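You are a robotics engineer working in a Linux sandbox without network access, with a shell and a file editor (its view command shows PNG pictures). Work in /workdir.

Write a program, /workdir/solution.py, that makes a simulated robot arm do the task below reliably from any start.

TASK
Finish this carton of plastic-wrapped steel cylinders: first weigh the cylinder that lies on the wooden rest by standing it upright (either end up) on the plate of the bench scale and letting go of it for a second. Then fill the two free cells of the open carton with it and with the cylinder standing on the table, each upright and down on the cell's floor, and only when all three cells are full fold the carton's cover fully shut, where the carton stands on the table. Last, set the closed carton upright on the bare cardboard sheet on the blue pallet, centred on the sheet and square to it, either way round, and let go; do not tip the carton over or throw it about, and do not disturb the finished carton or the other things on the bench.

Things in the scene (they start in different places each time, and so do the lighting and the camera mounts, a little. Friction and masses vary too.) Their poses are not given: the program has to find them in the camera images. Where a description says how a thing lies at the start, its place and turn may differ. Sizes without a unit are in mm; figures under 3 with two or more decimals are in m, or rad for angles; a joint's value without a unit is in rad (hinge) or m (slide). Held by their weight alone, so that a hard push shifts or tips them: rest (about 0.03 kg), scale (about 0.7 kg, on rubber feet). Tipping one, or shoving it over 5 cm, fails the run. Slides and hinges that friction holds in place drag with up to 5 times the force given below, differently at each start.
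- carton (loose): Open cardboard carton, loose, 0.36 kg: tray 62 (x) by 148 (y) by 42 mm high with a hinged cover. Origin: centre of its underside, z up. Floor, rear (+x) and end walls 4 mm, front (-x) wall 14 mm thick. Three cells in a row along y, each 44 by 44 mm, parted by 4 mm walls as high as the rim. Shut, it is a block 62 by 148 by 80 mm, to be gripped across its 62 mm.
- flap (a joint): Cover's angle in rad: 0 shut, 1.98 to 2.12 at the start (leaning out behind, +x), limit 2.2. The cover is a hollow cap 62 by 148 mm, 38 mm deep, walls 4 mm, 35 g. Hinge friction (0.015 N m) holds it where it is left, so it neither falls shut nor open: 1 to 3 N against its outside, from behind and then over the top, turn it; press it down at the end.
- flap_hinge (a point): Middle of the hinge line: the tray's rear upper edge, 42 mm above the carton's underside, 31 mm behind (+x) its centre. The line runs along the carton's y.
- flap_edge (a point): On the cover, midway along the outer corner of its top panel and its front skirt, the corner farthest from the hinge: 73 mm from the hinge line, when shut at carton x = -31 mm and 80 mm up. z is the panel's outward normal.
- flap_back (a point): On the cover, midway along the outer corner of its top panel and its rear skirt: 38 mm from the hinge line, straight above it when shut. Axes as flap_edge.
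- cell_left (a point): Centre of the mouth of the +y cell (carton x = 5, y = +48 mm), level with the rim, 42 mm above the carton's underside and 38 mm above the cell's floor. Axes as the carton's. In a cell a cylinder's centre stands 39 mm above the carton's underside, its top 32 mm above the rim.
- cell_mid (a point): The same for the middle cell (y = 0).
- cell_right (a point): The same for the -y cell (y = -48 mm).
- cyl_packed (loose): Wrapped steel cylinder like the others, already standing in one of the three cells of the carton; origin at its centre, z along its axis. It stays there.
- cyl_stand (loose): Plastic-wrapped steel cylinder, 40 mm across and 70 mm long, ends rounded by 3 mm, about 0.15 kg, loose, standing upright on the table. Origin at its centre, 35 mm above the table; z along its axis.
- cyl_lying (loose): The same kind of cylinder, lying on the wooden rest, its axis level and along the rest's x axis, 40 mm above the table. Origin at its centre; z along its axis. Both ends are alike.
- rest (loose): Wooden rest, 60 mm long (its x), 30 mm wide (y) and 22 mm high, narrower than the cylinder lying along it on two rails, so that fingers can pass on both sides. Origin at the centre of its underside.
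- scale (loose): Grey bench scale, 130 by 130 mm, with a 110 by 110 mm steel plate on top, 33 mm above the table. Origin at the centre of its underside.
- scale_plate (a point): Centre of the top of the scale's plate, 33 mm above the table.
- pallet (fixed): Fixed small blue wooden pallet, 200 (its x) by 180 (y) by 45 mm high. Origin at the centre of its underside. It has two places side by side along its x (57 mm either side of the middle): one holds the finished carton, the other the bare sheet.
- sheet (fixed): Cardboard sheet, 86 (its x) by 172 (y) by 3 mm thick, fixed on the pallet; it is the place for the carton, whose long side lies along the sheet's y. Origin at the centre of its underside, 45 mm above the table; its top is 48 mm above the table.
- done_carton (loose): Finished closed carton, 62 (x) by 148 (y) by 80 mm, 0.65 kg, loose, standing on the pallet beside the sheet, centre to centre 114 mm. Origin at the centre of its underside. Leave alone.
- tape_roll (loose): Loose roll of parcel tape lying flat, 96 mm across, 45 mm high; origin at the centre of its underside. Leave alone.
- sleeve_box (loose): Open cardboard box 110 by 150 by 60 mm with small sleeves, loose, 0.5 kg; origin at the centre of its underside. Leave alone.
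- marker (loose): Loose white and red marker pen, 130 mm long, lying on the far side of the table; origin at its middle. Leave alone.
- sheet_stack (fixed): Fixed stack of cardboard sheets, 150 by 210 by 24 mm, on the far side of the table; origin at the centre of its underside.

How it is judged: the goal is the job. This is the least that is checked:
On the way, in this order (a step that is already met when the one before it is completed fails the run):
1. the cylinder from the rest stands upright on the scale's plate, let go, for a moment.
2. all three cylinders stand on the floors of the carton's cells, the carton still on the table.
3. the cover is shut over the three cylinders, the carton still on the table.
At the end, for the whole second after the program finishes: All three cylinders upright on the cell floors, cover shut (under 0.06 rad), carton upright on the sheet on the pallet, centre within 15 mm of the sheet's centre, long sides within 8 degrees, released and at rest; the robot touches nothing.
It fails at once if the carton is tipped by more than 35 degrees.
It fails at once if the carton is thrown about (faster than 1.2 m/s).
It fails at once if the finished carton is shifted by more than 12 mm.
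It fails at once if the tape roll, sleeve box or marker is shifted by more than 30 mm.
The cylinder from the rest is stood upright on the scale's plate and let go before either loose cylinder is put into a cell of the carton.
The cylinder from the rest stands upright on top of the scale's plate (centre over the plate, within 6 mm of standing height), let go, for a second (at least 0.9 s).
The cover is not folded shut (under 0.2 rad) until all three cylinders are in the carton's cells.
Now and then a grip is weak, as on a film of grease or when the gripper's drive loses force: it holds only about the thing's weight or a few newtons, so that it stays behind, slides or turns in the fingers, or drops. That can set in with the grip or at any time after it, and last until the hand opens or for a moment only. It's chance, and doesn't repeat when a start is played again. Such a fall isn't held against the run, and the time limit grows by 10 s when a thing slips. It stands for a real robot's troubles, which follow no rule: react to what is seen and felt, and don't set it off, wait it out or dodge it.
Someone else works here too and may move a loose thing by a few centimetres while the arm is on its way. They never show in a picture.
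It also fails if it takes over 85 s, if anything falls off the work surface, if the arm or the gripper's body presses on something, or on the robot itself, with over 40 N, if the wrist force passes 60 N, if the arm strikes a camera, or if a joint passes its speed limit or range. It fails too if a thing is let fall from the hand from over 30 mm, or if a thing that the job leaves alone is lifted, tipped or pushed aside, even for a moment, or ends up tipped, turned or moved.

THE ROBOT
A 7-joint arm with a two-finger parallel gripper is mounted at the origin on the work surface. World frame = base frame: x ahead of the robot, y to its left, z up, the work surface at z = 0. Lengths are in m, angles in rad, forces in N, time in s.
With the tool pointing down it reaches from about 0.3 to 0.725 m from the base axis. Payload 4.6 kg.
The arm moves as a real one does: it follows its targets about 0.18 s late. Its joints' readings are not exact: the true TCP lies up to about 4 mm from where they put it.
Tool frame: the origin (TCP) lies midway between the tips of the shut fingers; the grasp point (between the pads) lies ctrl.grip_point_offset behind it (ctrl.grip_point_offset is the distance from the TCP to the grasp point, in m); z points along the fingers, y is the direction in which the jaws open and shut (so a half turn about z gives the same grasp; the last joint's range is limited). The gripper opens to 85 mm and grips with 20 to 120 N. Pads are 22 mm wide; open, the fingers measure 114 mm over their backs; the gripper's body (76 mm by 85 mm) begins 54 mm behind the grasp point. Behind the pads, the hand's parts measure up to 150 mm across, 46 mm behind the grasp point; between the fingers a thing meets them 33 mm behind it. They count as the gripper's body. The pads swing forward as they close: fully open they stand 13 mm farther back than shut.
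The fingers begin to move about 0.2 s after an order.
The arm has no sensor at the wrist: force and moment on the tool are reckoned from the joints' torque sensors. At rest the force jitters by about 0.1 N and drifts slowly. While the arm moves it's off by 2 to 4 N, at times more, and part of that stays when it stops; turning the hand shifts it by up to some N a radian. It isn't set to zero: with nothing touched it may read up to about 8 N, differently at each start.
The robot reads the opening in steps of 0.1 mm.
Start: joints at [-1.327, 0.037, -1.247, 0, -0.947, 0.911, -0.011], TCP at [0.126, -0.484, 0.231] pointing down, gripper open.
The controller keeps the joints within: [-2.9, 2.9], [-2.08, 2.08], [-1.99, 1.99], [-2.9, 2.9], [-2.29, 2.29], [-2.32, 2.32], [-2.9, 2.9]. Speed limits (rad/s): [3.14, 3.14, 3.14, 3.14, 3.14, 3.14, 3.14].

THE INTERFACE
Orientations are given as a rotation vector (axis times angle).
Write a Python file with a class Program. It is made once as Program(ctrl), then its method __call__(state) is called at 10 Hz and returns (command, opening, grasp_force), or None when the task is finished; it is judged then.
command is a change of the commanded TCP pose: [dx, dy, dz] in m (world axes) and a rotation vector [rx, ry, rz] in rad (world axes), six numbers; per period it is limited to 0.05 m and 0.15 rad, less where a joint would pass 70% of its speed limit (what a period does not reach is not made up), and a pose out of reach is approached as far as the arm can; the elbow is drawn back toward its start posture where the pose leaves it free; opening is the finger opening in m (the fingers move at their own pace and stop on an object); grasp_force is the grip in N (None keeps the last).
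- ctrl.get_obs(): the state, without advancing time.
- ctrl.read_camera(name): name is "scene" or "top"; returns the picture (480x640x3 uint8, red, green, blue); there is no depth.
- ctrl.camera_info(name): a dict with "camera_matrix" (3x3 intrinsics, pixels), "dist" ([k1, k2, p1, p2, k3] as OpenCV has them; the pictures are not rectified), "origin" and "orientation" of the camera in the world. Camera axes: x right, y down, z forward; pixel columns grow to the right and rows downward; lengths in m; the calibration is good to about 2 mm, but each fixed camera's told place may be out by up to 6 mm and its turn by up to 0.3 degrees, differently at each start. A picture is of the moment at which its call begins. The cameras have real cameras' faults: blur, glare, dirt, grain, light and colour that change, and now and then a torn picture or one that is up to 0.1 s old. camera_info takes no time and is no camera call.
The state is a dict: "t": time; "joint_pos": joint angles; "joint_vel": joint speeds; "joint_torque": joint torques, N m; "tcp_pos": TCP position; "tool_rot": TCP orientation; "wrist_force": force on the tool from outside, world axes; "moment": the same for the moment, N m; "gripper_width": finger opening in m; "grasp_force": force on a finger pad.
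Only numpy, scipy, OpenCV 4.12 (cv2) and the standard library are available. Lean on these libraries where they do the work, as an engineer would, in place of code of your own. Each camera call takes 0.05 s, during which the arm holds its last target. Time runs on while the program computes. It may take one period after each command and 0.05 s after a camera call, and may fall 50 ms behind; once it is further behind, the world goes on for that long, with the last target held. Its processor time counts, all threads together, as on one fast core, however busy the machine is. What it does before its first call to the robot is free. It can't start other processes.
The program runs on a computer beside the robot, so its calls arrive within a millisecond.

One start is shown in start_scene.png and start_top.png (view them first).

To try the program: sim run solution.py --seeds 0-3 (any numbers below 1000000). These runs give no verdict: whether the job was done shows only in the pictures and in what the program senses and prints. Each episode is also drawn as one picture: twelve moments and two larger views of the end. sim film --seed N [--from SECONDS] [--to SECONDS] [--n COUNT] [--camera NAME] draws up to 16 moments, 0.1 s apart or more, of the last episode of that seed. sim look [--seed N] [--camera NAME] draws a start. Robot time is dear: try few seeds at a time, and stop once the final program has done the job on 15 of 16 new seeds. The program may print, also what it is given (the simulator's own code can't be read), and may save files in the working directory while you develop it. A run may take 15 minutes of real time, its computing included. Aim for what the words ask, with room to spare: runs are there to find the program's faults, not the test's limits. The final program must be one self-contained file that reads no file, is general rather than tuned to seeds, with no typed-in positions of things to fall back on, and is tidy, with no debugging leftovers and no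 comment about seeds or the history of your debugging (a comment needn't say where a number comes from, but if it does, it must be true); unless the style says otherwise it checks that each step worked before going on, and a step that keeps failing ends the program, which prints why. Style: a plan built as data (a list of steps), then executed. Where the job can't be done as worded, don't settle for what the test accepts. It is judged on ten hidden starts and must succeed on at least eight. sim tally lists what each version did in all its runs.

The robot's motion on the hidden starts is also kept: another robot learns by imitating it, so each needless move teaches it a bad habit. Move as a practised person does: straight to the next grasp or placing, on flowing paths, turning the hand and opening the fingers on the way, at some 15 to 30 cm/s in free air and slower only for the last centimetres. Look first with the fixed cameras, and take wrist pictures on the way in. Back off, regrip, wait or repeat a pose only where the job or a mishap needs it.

View /workdir/start_scene.png

View /workdir/start_top.png

```bash
cd /workdir; ls -la; sim --help; sim run --help; nproc; python3 -V; python3 -c "import matplotlib"
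```

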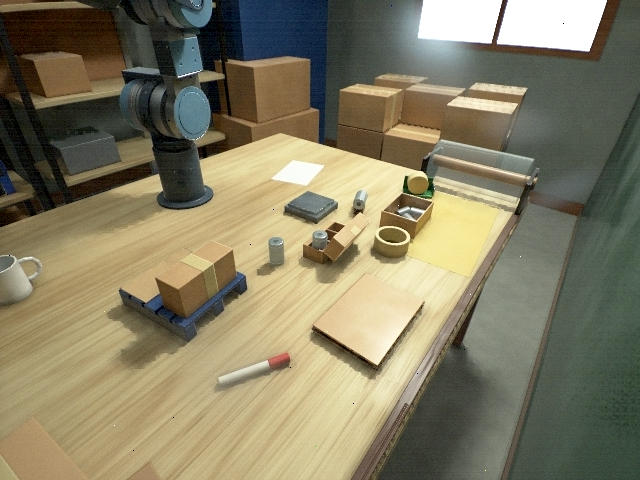

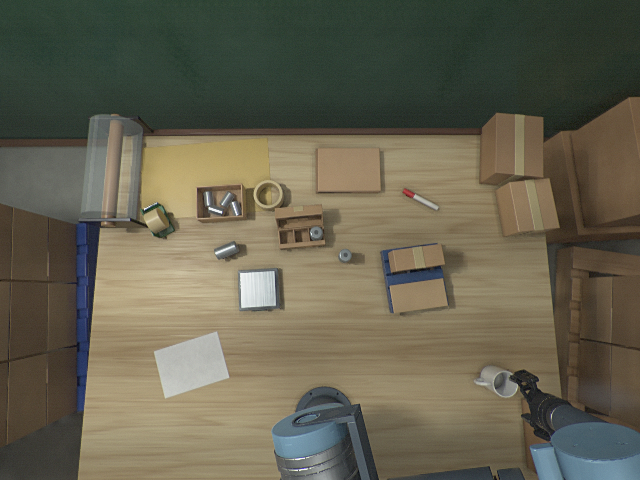

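```text
total 968
drwxr-xr-x  3 agent agent   4096 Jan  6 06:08 .
drwxr-xr-x 23 root  root    4096 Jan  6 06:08 ..
drwxr-xr-x  2 agent agent   4096 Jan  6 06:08 pics
-rw-r--r--  1 agent agent 516026 Jan  1  1970 start_scene.png
-rw-r--r--  1 agent agent 460577 Jan  1  1970 start_top.png
usage: sim [-h] {run,look,film,tally} ...

positional arguments:
  {run,look,film,tally}

options:
  -h, --help            show this help message and exit
usage: sim run [-h] [--seeds SEEDS] [--film] program

positional arguments:
  program

options:
  -h, --help     show this help message and exit
  --seeds SEEDS
  --film
4
Python 3.13.15
Traceback (most recent call last):
  File "<string>", line 1, in <module>
    import matplotlib
ModuleNotFoundError: No module named 'matplotlib'
```

```bash
cd /workdir; sim look --help; sim film --help; mkdir -p data; cat > grab.py <<'E'
import numpy as np, pickle, os, glob
class Program:
    def __init__(s, ctrl):
        s.c=ctrl
    def __call__(s, st):
        c=s.c
        d={'st':st,'gp':c.grip_point_offset}
        for n in ('scene','top'):
            d[n+'_info']=c.camera_info(n)
            d[n]=[c.read_camera(n) for _ in range(4)]
        k=len(glob.glob('/workdir/data/s*.pkl'))
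        print(k, st, c.grip_point_offset, d['scene_info'], d['top_info'], [a for a in dir(c) if a[0]!='_'], os.getcwd())
        pickle.dump(d,open('data/s%d.pkl'%k,'wb'))
        return None
E
time sim run grab.py --seeds 0; ls -R .
```

```text
usage: sim look [-h] [--seed SEED] [--camera CAMERA]

options:
  -h, --help       show this help message and exit
  --seed SEED
  --camera CAMERA
usage: sim film [-h] [--seed SEED] [--from START] [--to STOP] [--n N]
                [--camera CAMERA]

options:
  -h, --help       show this help message and exit
  --seed SEED
  --from START
  --to STOP
  --n N
  --camera CAMERA
seed 0: ran (1.7 s)
  peaks (forces smoothed over 0.04 s; joint_speed as a share of its limit): {'wrist_N': 0.04, 'joint_speed': 0.0}
  printed:
    0 {'t': 0.0, 'joint_pos': array([-1.32730864e+00,  3.71212456e-02, -1.24719562e+00,  6.26394717e-05,
           -9.47188893e-01,  9.10675262e-01, -1.12840507e-02]), 'joint_vel': array([-0.00199651, -0.0018111 , -0.00212941,  0.0003118 ,  0.00124319,
            0.00323861,  0.00018525]), 'joint_torque': array([ -0.81678602, -56.73927911,  49.4814692 ,  -3.68377092,
             5.90058944,  -0.31538362,   0.06150707]), 'tcp_pos': array([ 0.1259955 , -0.48367981,  0.23105424]), 'tool_rot': array([-2.48531584e+00,  1.92099445e+00,  6.66190336e-04]), 'wrist_force': array([ 1.25637252,  1.17206687, -1.88394035]), 'moment': array([ 0.20058482, -0.12640792,  0.0542566 ]), 'grasp_force': 0.0, 'gripper_width': 0.085408} 0.0187 {'camera_matrix': array([[340.64,   0.  , 316.53],
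           [  0.  , 339.72, 232.51],
           [  0.  ,   0.  ,   1.  ]]), 'dist': array([ 0.057, -0.05 ,  0.   ,  0.   ,  0.   ]), 'origin': array([ 1.01428292, -0.56553912,  0.58527575]), 'orientation': array([-2.08211146, -0.71414774,  0.37175244])} {'camera_matrix': array([[366.18,   0.  , 321.49],
           [  0.  , 366.23, 235.12],
           [  0.  ,   0.  ,   1.  ]]), 'dist': array([-0.03299,  0.0374 ,  0.00034, -0.00014, -0.01302]), 'origin': array([0.3908139 , 0.00997193, 1.20435181]), 'orientation': array([-2.13174789,  2.14708445, -0.17349735])} ['MotionError', 'camera_info', 'get_obs', 'grip_point_offset', 'read_camera'] /workdir
1 run
.:
data
grab.py
pics
start_scene.png
start_top.png

./data:
s0.pkl

./pics:

real	0m18.500s
user	0m0.037s
sys	0m0.009s
```

```bash
cd /workdir; sed -i 's/^        print(k.*/        print(k)/' grab.py; sed -i "s/k=len(glob.glob('\/workdir\/data\/s\*.pkl'))/k=int(abs(d['top_info']['origin'][0])*1e8)/" grab.py; cat grab.py; time sim run grab.py --seeds 1-11; ls -R .
```

```text
import numpy as np, pickle, os, glob
class Program:
    def __init__(s, ctrl):
        s.c=ctrl
    def __call__(s, st):
        c=s.c
        d={'st':st,'gp':c.grip_point_offset}
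        for n in ('scene','top'):
            d[n+'_info']=c.camera_info(n)
            d[n]=[c.read_camera(n) for _ in range(4)]
        k=int(abs(d['top_info']['origin'][0])*1e8)
        print(k)
        pickle.dump(d,open('data/s%d.pkl'%k,'wb'))
        return None
seed 1: ran (1.7 s)
  peaks (forces smoothed over 0.04 s; joint_speed as a share of its limit): {'wrist_N': 0.04, 'joint_speed': 0.0}
  printed:
    37241900
seed 2: ran (1.7 s)
  peaks (forces smoothed over 0.04 s; joint_speed as a share of its limit): {'wrist_N': 0.04, 'joint_speed': 0.0}
  printed:
    38368577
seed 3: ran (1.7 s)
  peaks (forces smoothed over 0.04 s; joint_speed as a share of its limit): {'wrist_N': 0.04, 'joint_speed': 0.0}
  printed:
    39776698
seed 4: ran (1.7 s)
  peaks (forces smoothed over 0.04 s; joint_speed as a share of its limit): {'wrist_N': 0.04, 'joint_speed': 0.0}
  printed:
    37496712
seed 5: ran (1.7 s)
  peaks (forces smoothed over 0.04 s; joint_speed as a share of its limit): {'wrist_N': 0.04, 'joint_speed': 0.0}
  printed:
    38418860
seed 6: ran (1.7 s)
  peaks (forces smoothed over 0.04 s; joint_speed as a share of its limit): {'wrist_N': 0.04, 'joint_speed': 0.0}
  printed:
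    41106287
seed 7: ran (1.7 s)
  peaks (forces smoothed over 0.04 s; joint_speed as a share of its limit): {'wrist_N': 0.04, 'joint_speed': 0.0}
  printed:
    37151428
seed 8: ran (1.7 s)
  peaks (forces smoothed over 0.04 s; joint_speed as a share of its limit): {'wrist_N': 0.04, 'joint_speed': 0.0}
  printed:
    40373521
seed 9: ran (1.7 s)
  peaks (forces smoothed over 0.04 s; joint_speed as a share of its limit): {'wrist_N': 0.04, 'joint_speed': 0.0}
  printed:
    38367380
seed 10: ran (1.7 s)
  peaks (forces smoothed over 0.04 s; joint_speed as a share of its limit): {'wrist_N': 0.04, 'joint_speed': 0.0}
  printed:
    41018663
seed 11: ran (1.7 s)
  peaks (forces smoothed over 0.04 s; joint_speed as a share of its limit): {'wrist_N': 0.04, 'joint_speed': 0.0}
  printed:
    38026948
11 run
.:
data
grab.py
pics
start_scene.png
start_top.png

./data:
s0.pkl
s37151428.pkl
s37241900.pkl
s37496712.pkl
s38026948.pkl
s38367380.pkl
s38368577.pkl
s38418860.pkl
s39776698.pkl
s40373521.pkl
s41018663.pkl
s41106287.pkl

./pics:

real	0m57.918s
user	0m0.030s
sys	0m0.013s
```

```bash
cd /workdir/data; i=1; for k in 37241900 38368577 39776698 37496712 38418860 41106287 37151428 40373521 38367380 41018663 38026948; do mv s$k.pkl s$i.pkl; i=$((i+1)); done; cd ..; cat > v1.py <<'E'
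import pickle, numpy as np, cv2
from scipy.spatial.transform import Rotation as R
def proj(info,P):
    Rm=R.from_rotvec(info['orientation']).as_matrix()
    return cv2.projectPoints(np.asarray(P,float).reshape(-1,3),cv2.Rodrigues(Rm.T)[0],-Rm.T@info['origin'],info['camera_matrix'],info['dist'])[0][:,0]
def ortho(im,info,z=0.03,res=0.0015):
    xs=np.arange(0.8,0.2,-res); ys=np.arange(0.48,-0.48,-res)
    X,Y=np.meshgrid(xs,ys,indexing='ij')
    uv=proj(info,np.c_[X.ravel(),Y.ravel(),np.full(X.size,z)]).reshape(*X.shape,2).astype(np.float32)
    return cv2.remap(im,uv[...,0],uv[...,1],cv2.INTER_CUBIC)
if __name__=='__main__':
  T=[];S=[]
  for i in range(12):
    d=pickle.load(open(f'data/s{i}.pkl','rb'))
    print(i,d['top_info']['origin'].round(3),d['scene_info']['origin'].round(3),d['scene_info']['camera_matrix'][0,0],d['top_info']['camera_matrix'][0,0])
    T.append(ortho(d['top'][0],d['top_info'])); S.append(d['scene'][0][100:420,60:560])
  g=lambda L,n:np.vstack([np.hstack(L[i:i+n]) for i in range(0,len(L),n)])[...,::-1]
  cv2.imwrite('pics/t.png',g(T,3)); cv2.imwrite('pics/s.png',g(S,3))
E
python3 v1.py
```

View /workdir/pics/t.png

View /workdir/pics/s.png

```text
0 [0.391 0.01  1.204] [ 1.014 -0.566  0.585] 340.64 366.18
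1 [0.372 0.02  1.226] [ 1.017 -0.589  0.548] 340.64 366.18
2 [0.384 0.037 1.233] [ 1.033 -0.558  0.57 ] 340.64 366.18
3 [0.398 0.021 1.232] [ 1.033 -0.575  0.572] 340.64 366.18
4 [0.375 0.008 1.227] [ 1.029 -0.55   0.572] 340.64 366.18
5 [0.384 0.031 1.216] [ 1.021 -0.578  0.573] 340.64 366.18
6 [0.411 0.006 1.218] [ 1.016 -0.573  0.578] 340.64 366.18
7 [0.372 0.011 1.209] [ 1.007 -0.581  0.547] 340.64 366.18
8 [0.404 0.029 1.222] [ 1.046 -0.567  0.547] 340.64 366.18
9 [0.384 0.02  1.23 ] [ 1.022 -0.559  0.558] 340.64 366.18
10 [0.41  0.013 1.235] [ 1.018 -0.561  0.57 ] 340.64 366.18
11 [0.38  0.012 1.236] [ 1.009 -0.549  0.57 ] 340.64 366.18
```

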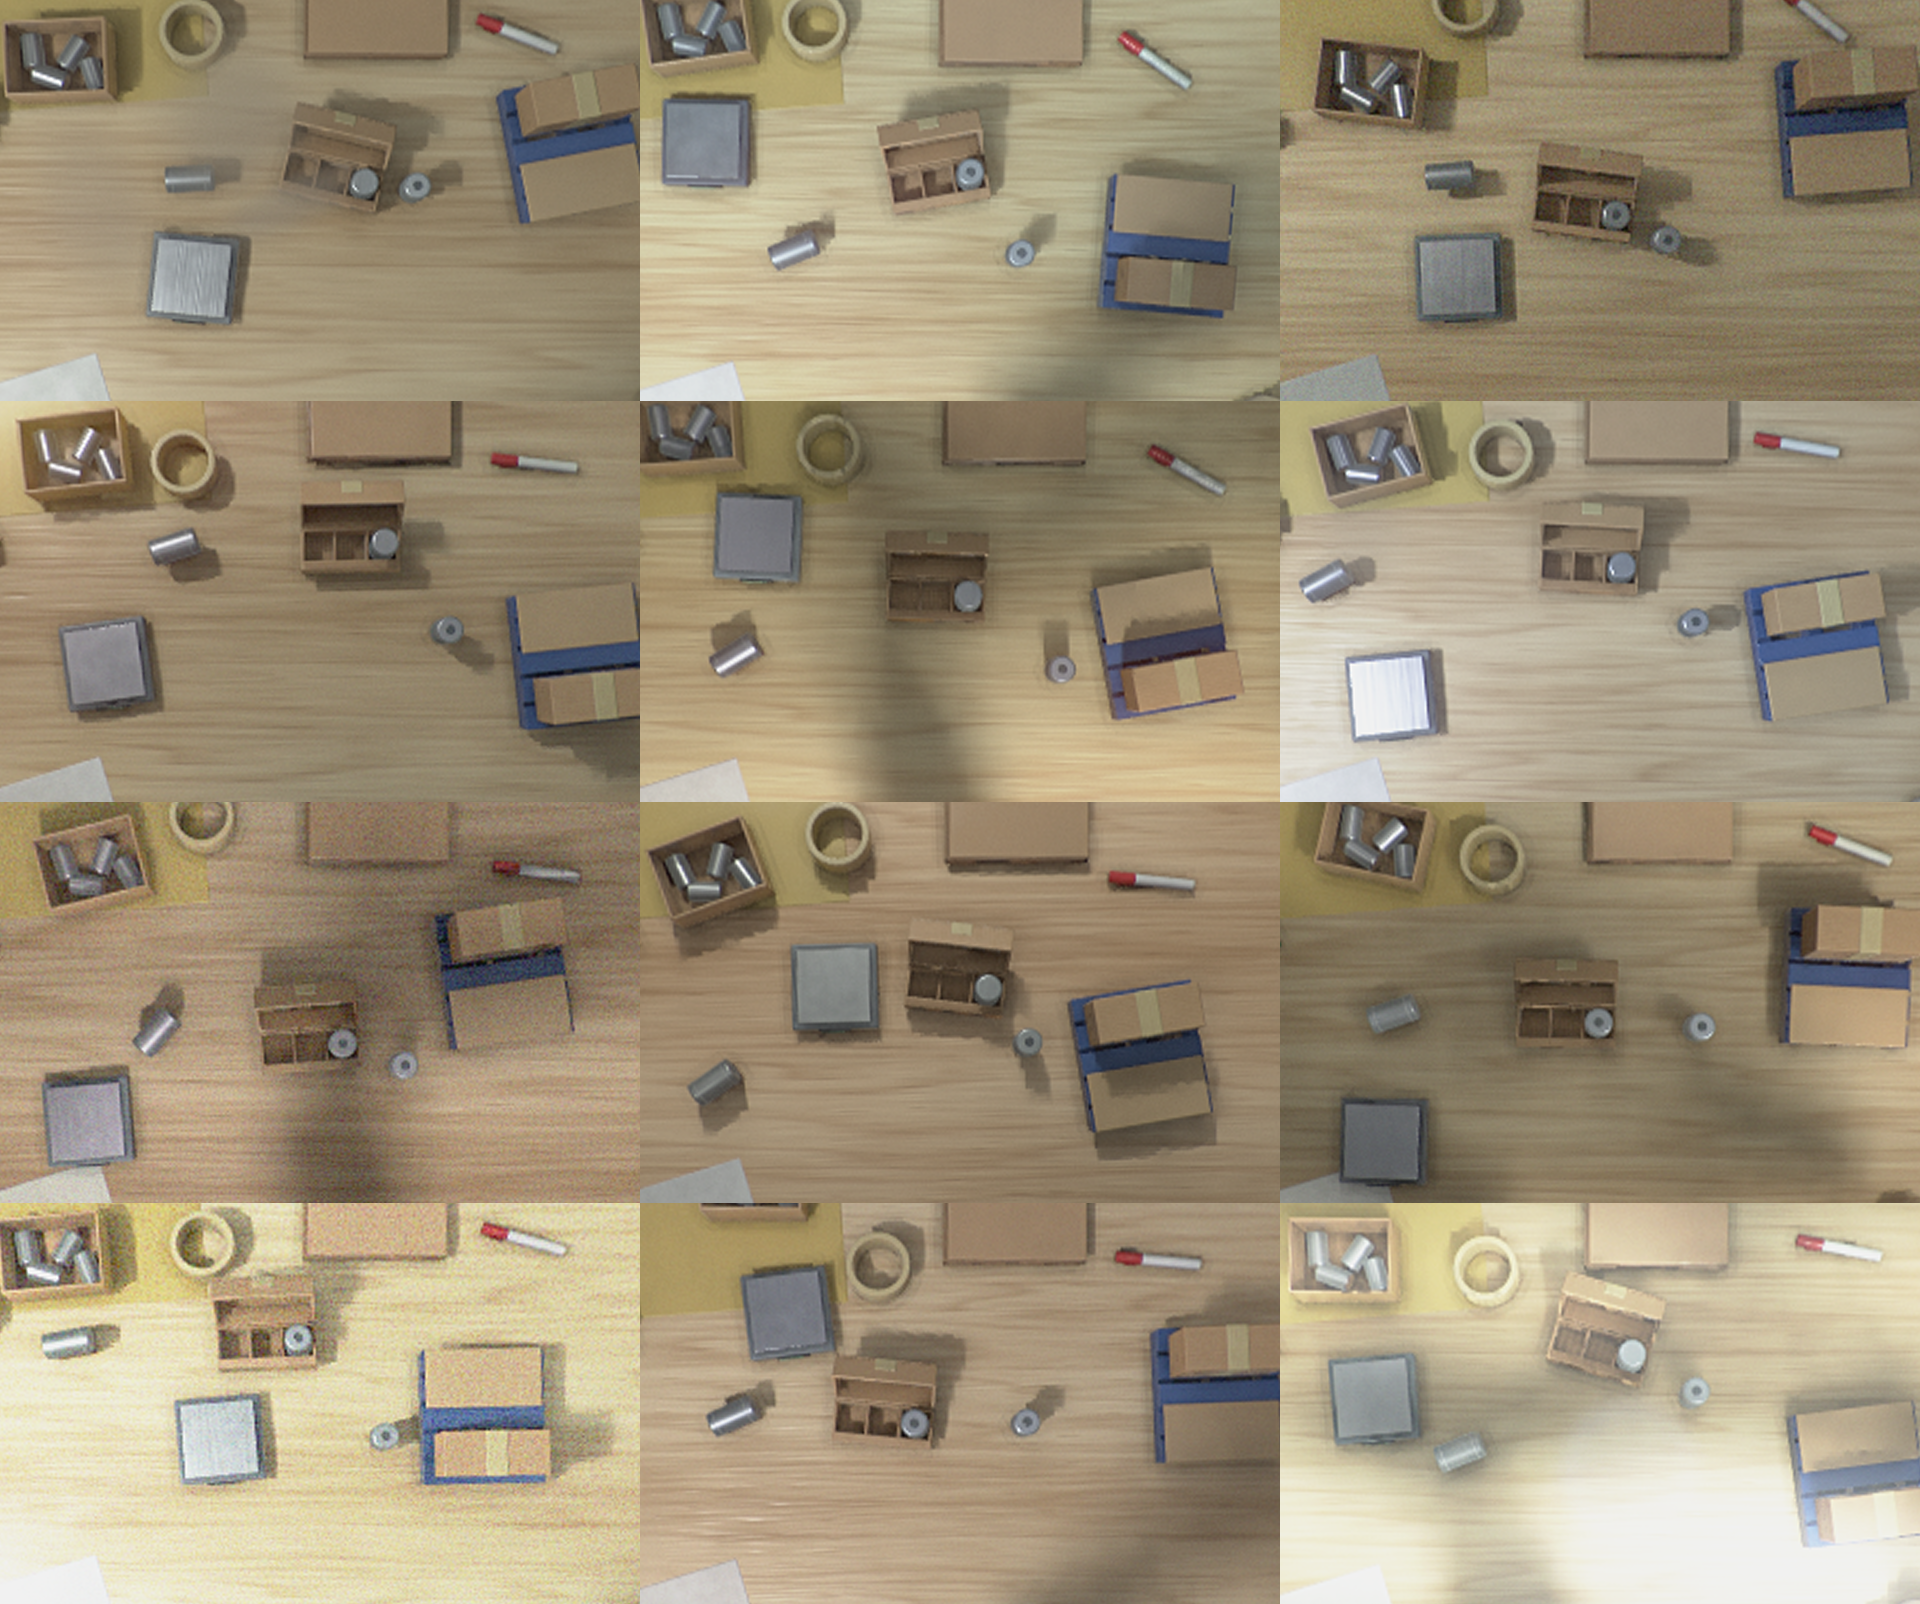

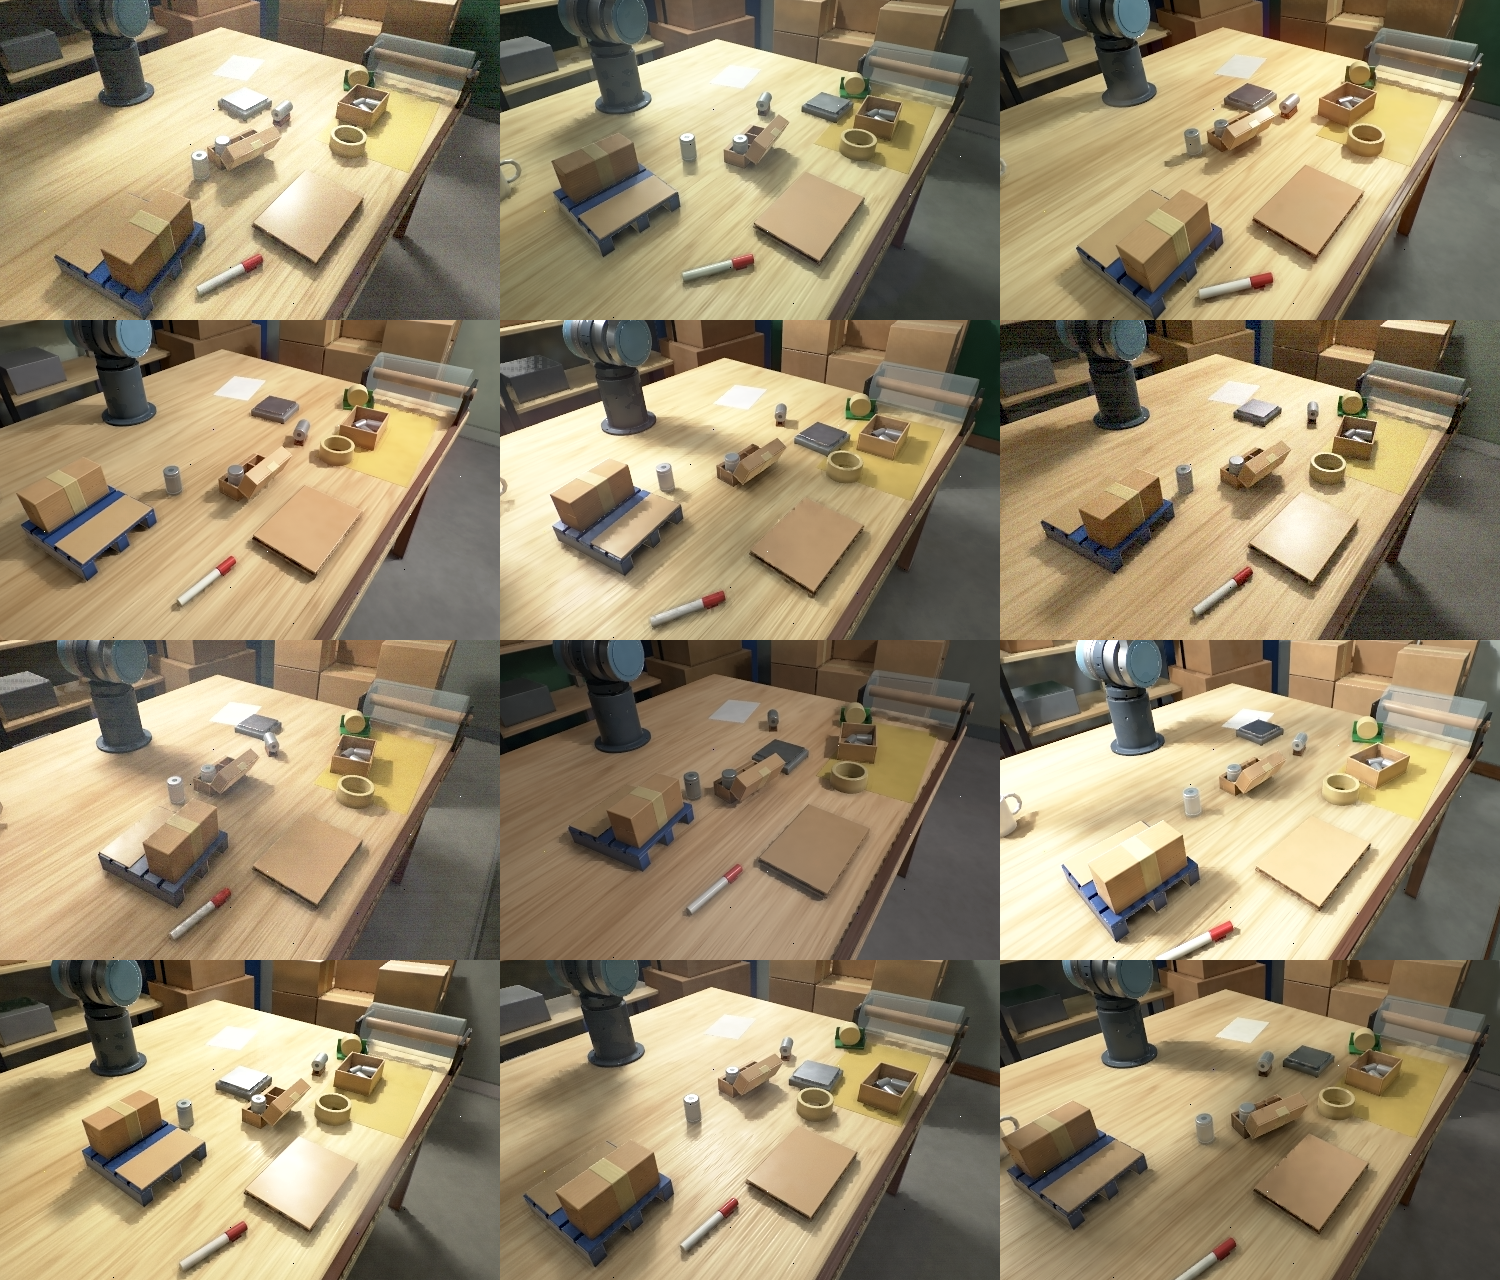

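```bash
cd /workdir; cat > v2.py <<'E'
import pickle, numpy as np, cv2
L=[]
for i in (3,7,11):
    d=pickle.load(open(f'data/s{i}.pkl','rb'))
    a=np.mean(d['top'],0).astype(np.uint8)[170:340,190:480]; b=np.mean(d['scene'],0).astype(np.uint8)[160:330,150:440]
    L.append(np.hstack([cv2.resize(x,None,fx=3.3,fy=3.3,interpolation=cv2.INTER_CUBIC) for x in (a,b)]))
cv2.imwrite('pics/t.png',np.vstack(L)[...,::-1])
E
python3 v2.py; sim film --seed 3 --n 2; ls pics
```

View /workdir/pics/t.png

```text
picture: /workdir/pics/part_0_3.png
part_0_3.png
s.png
t.png
```

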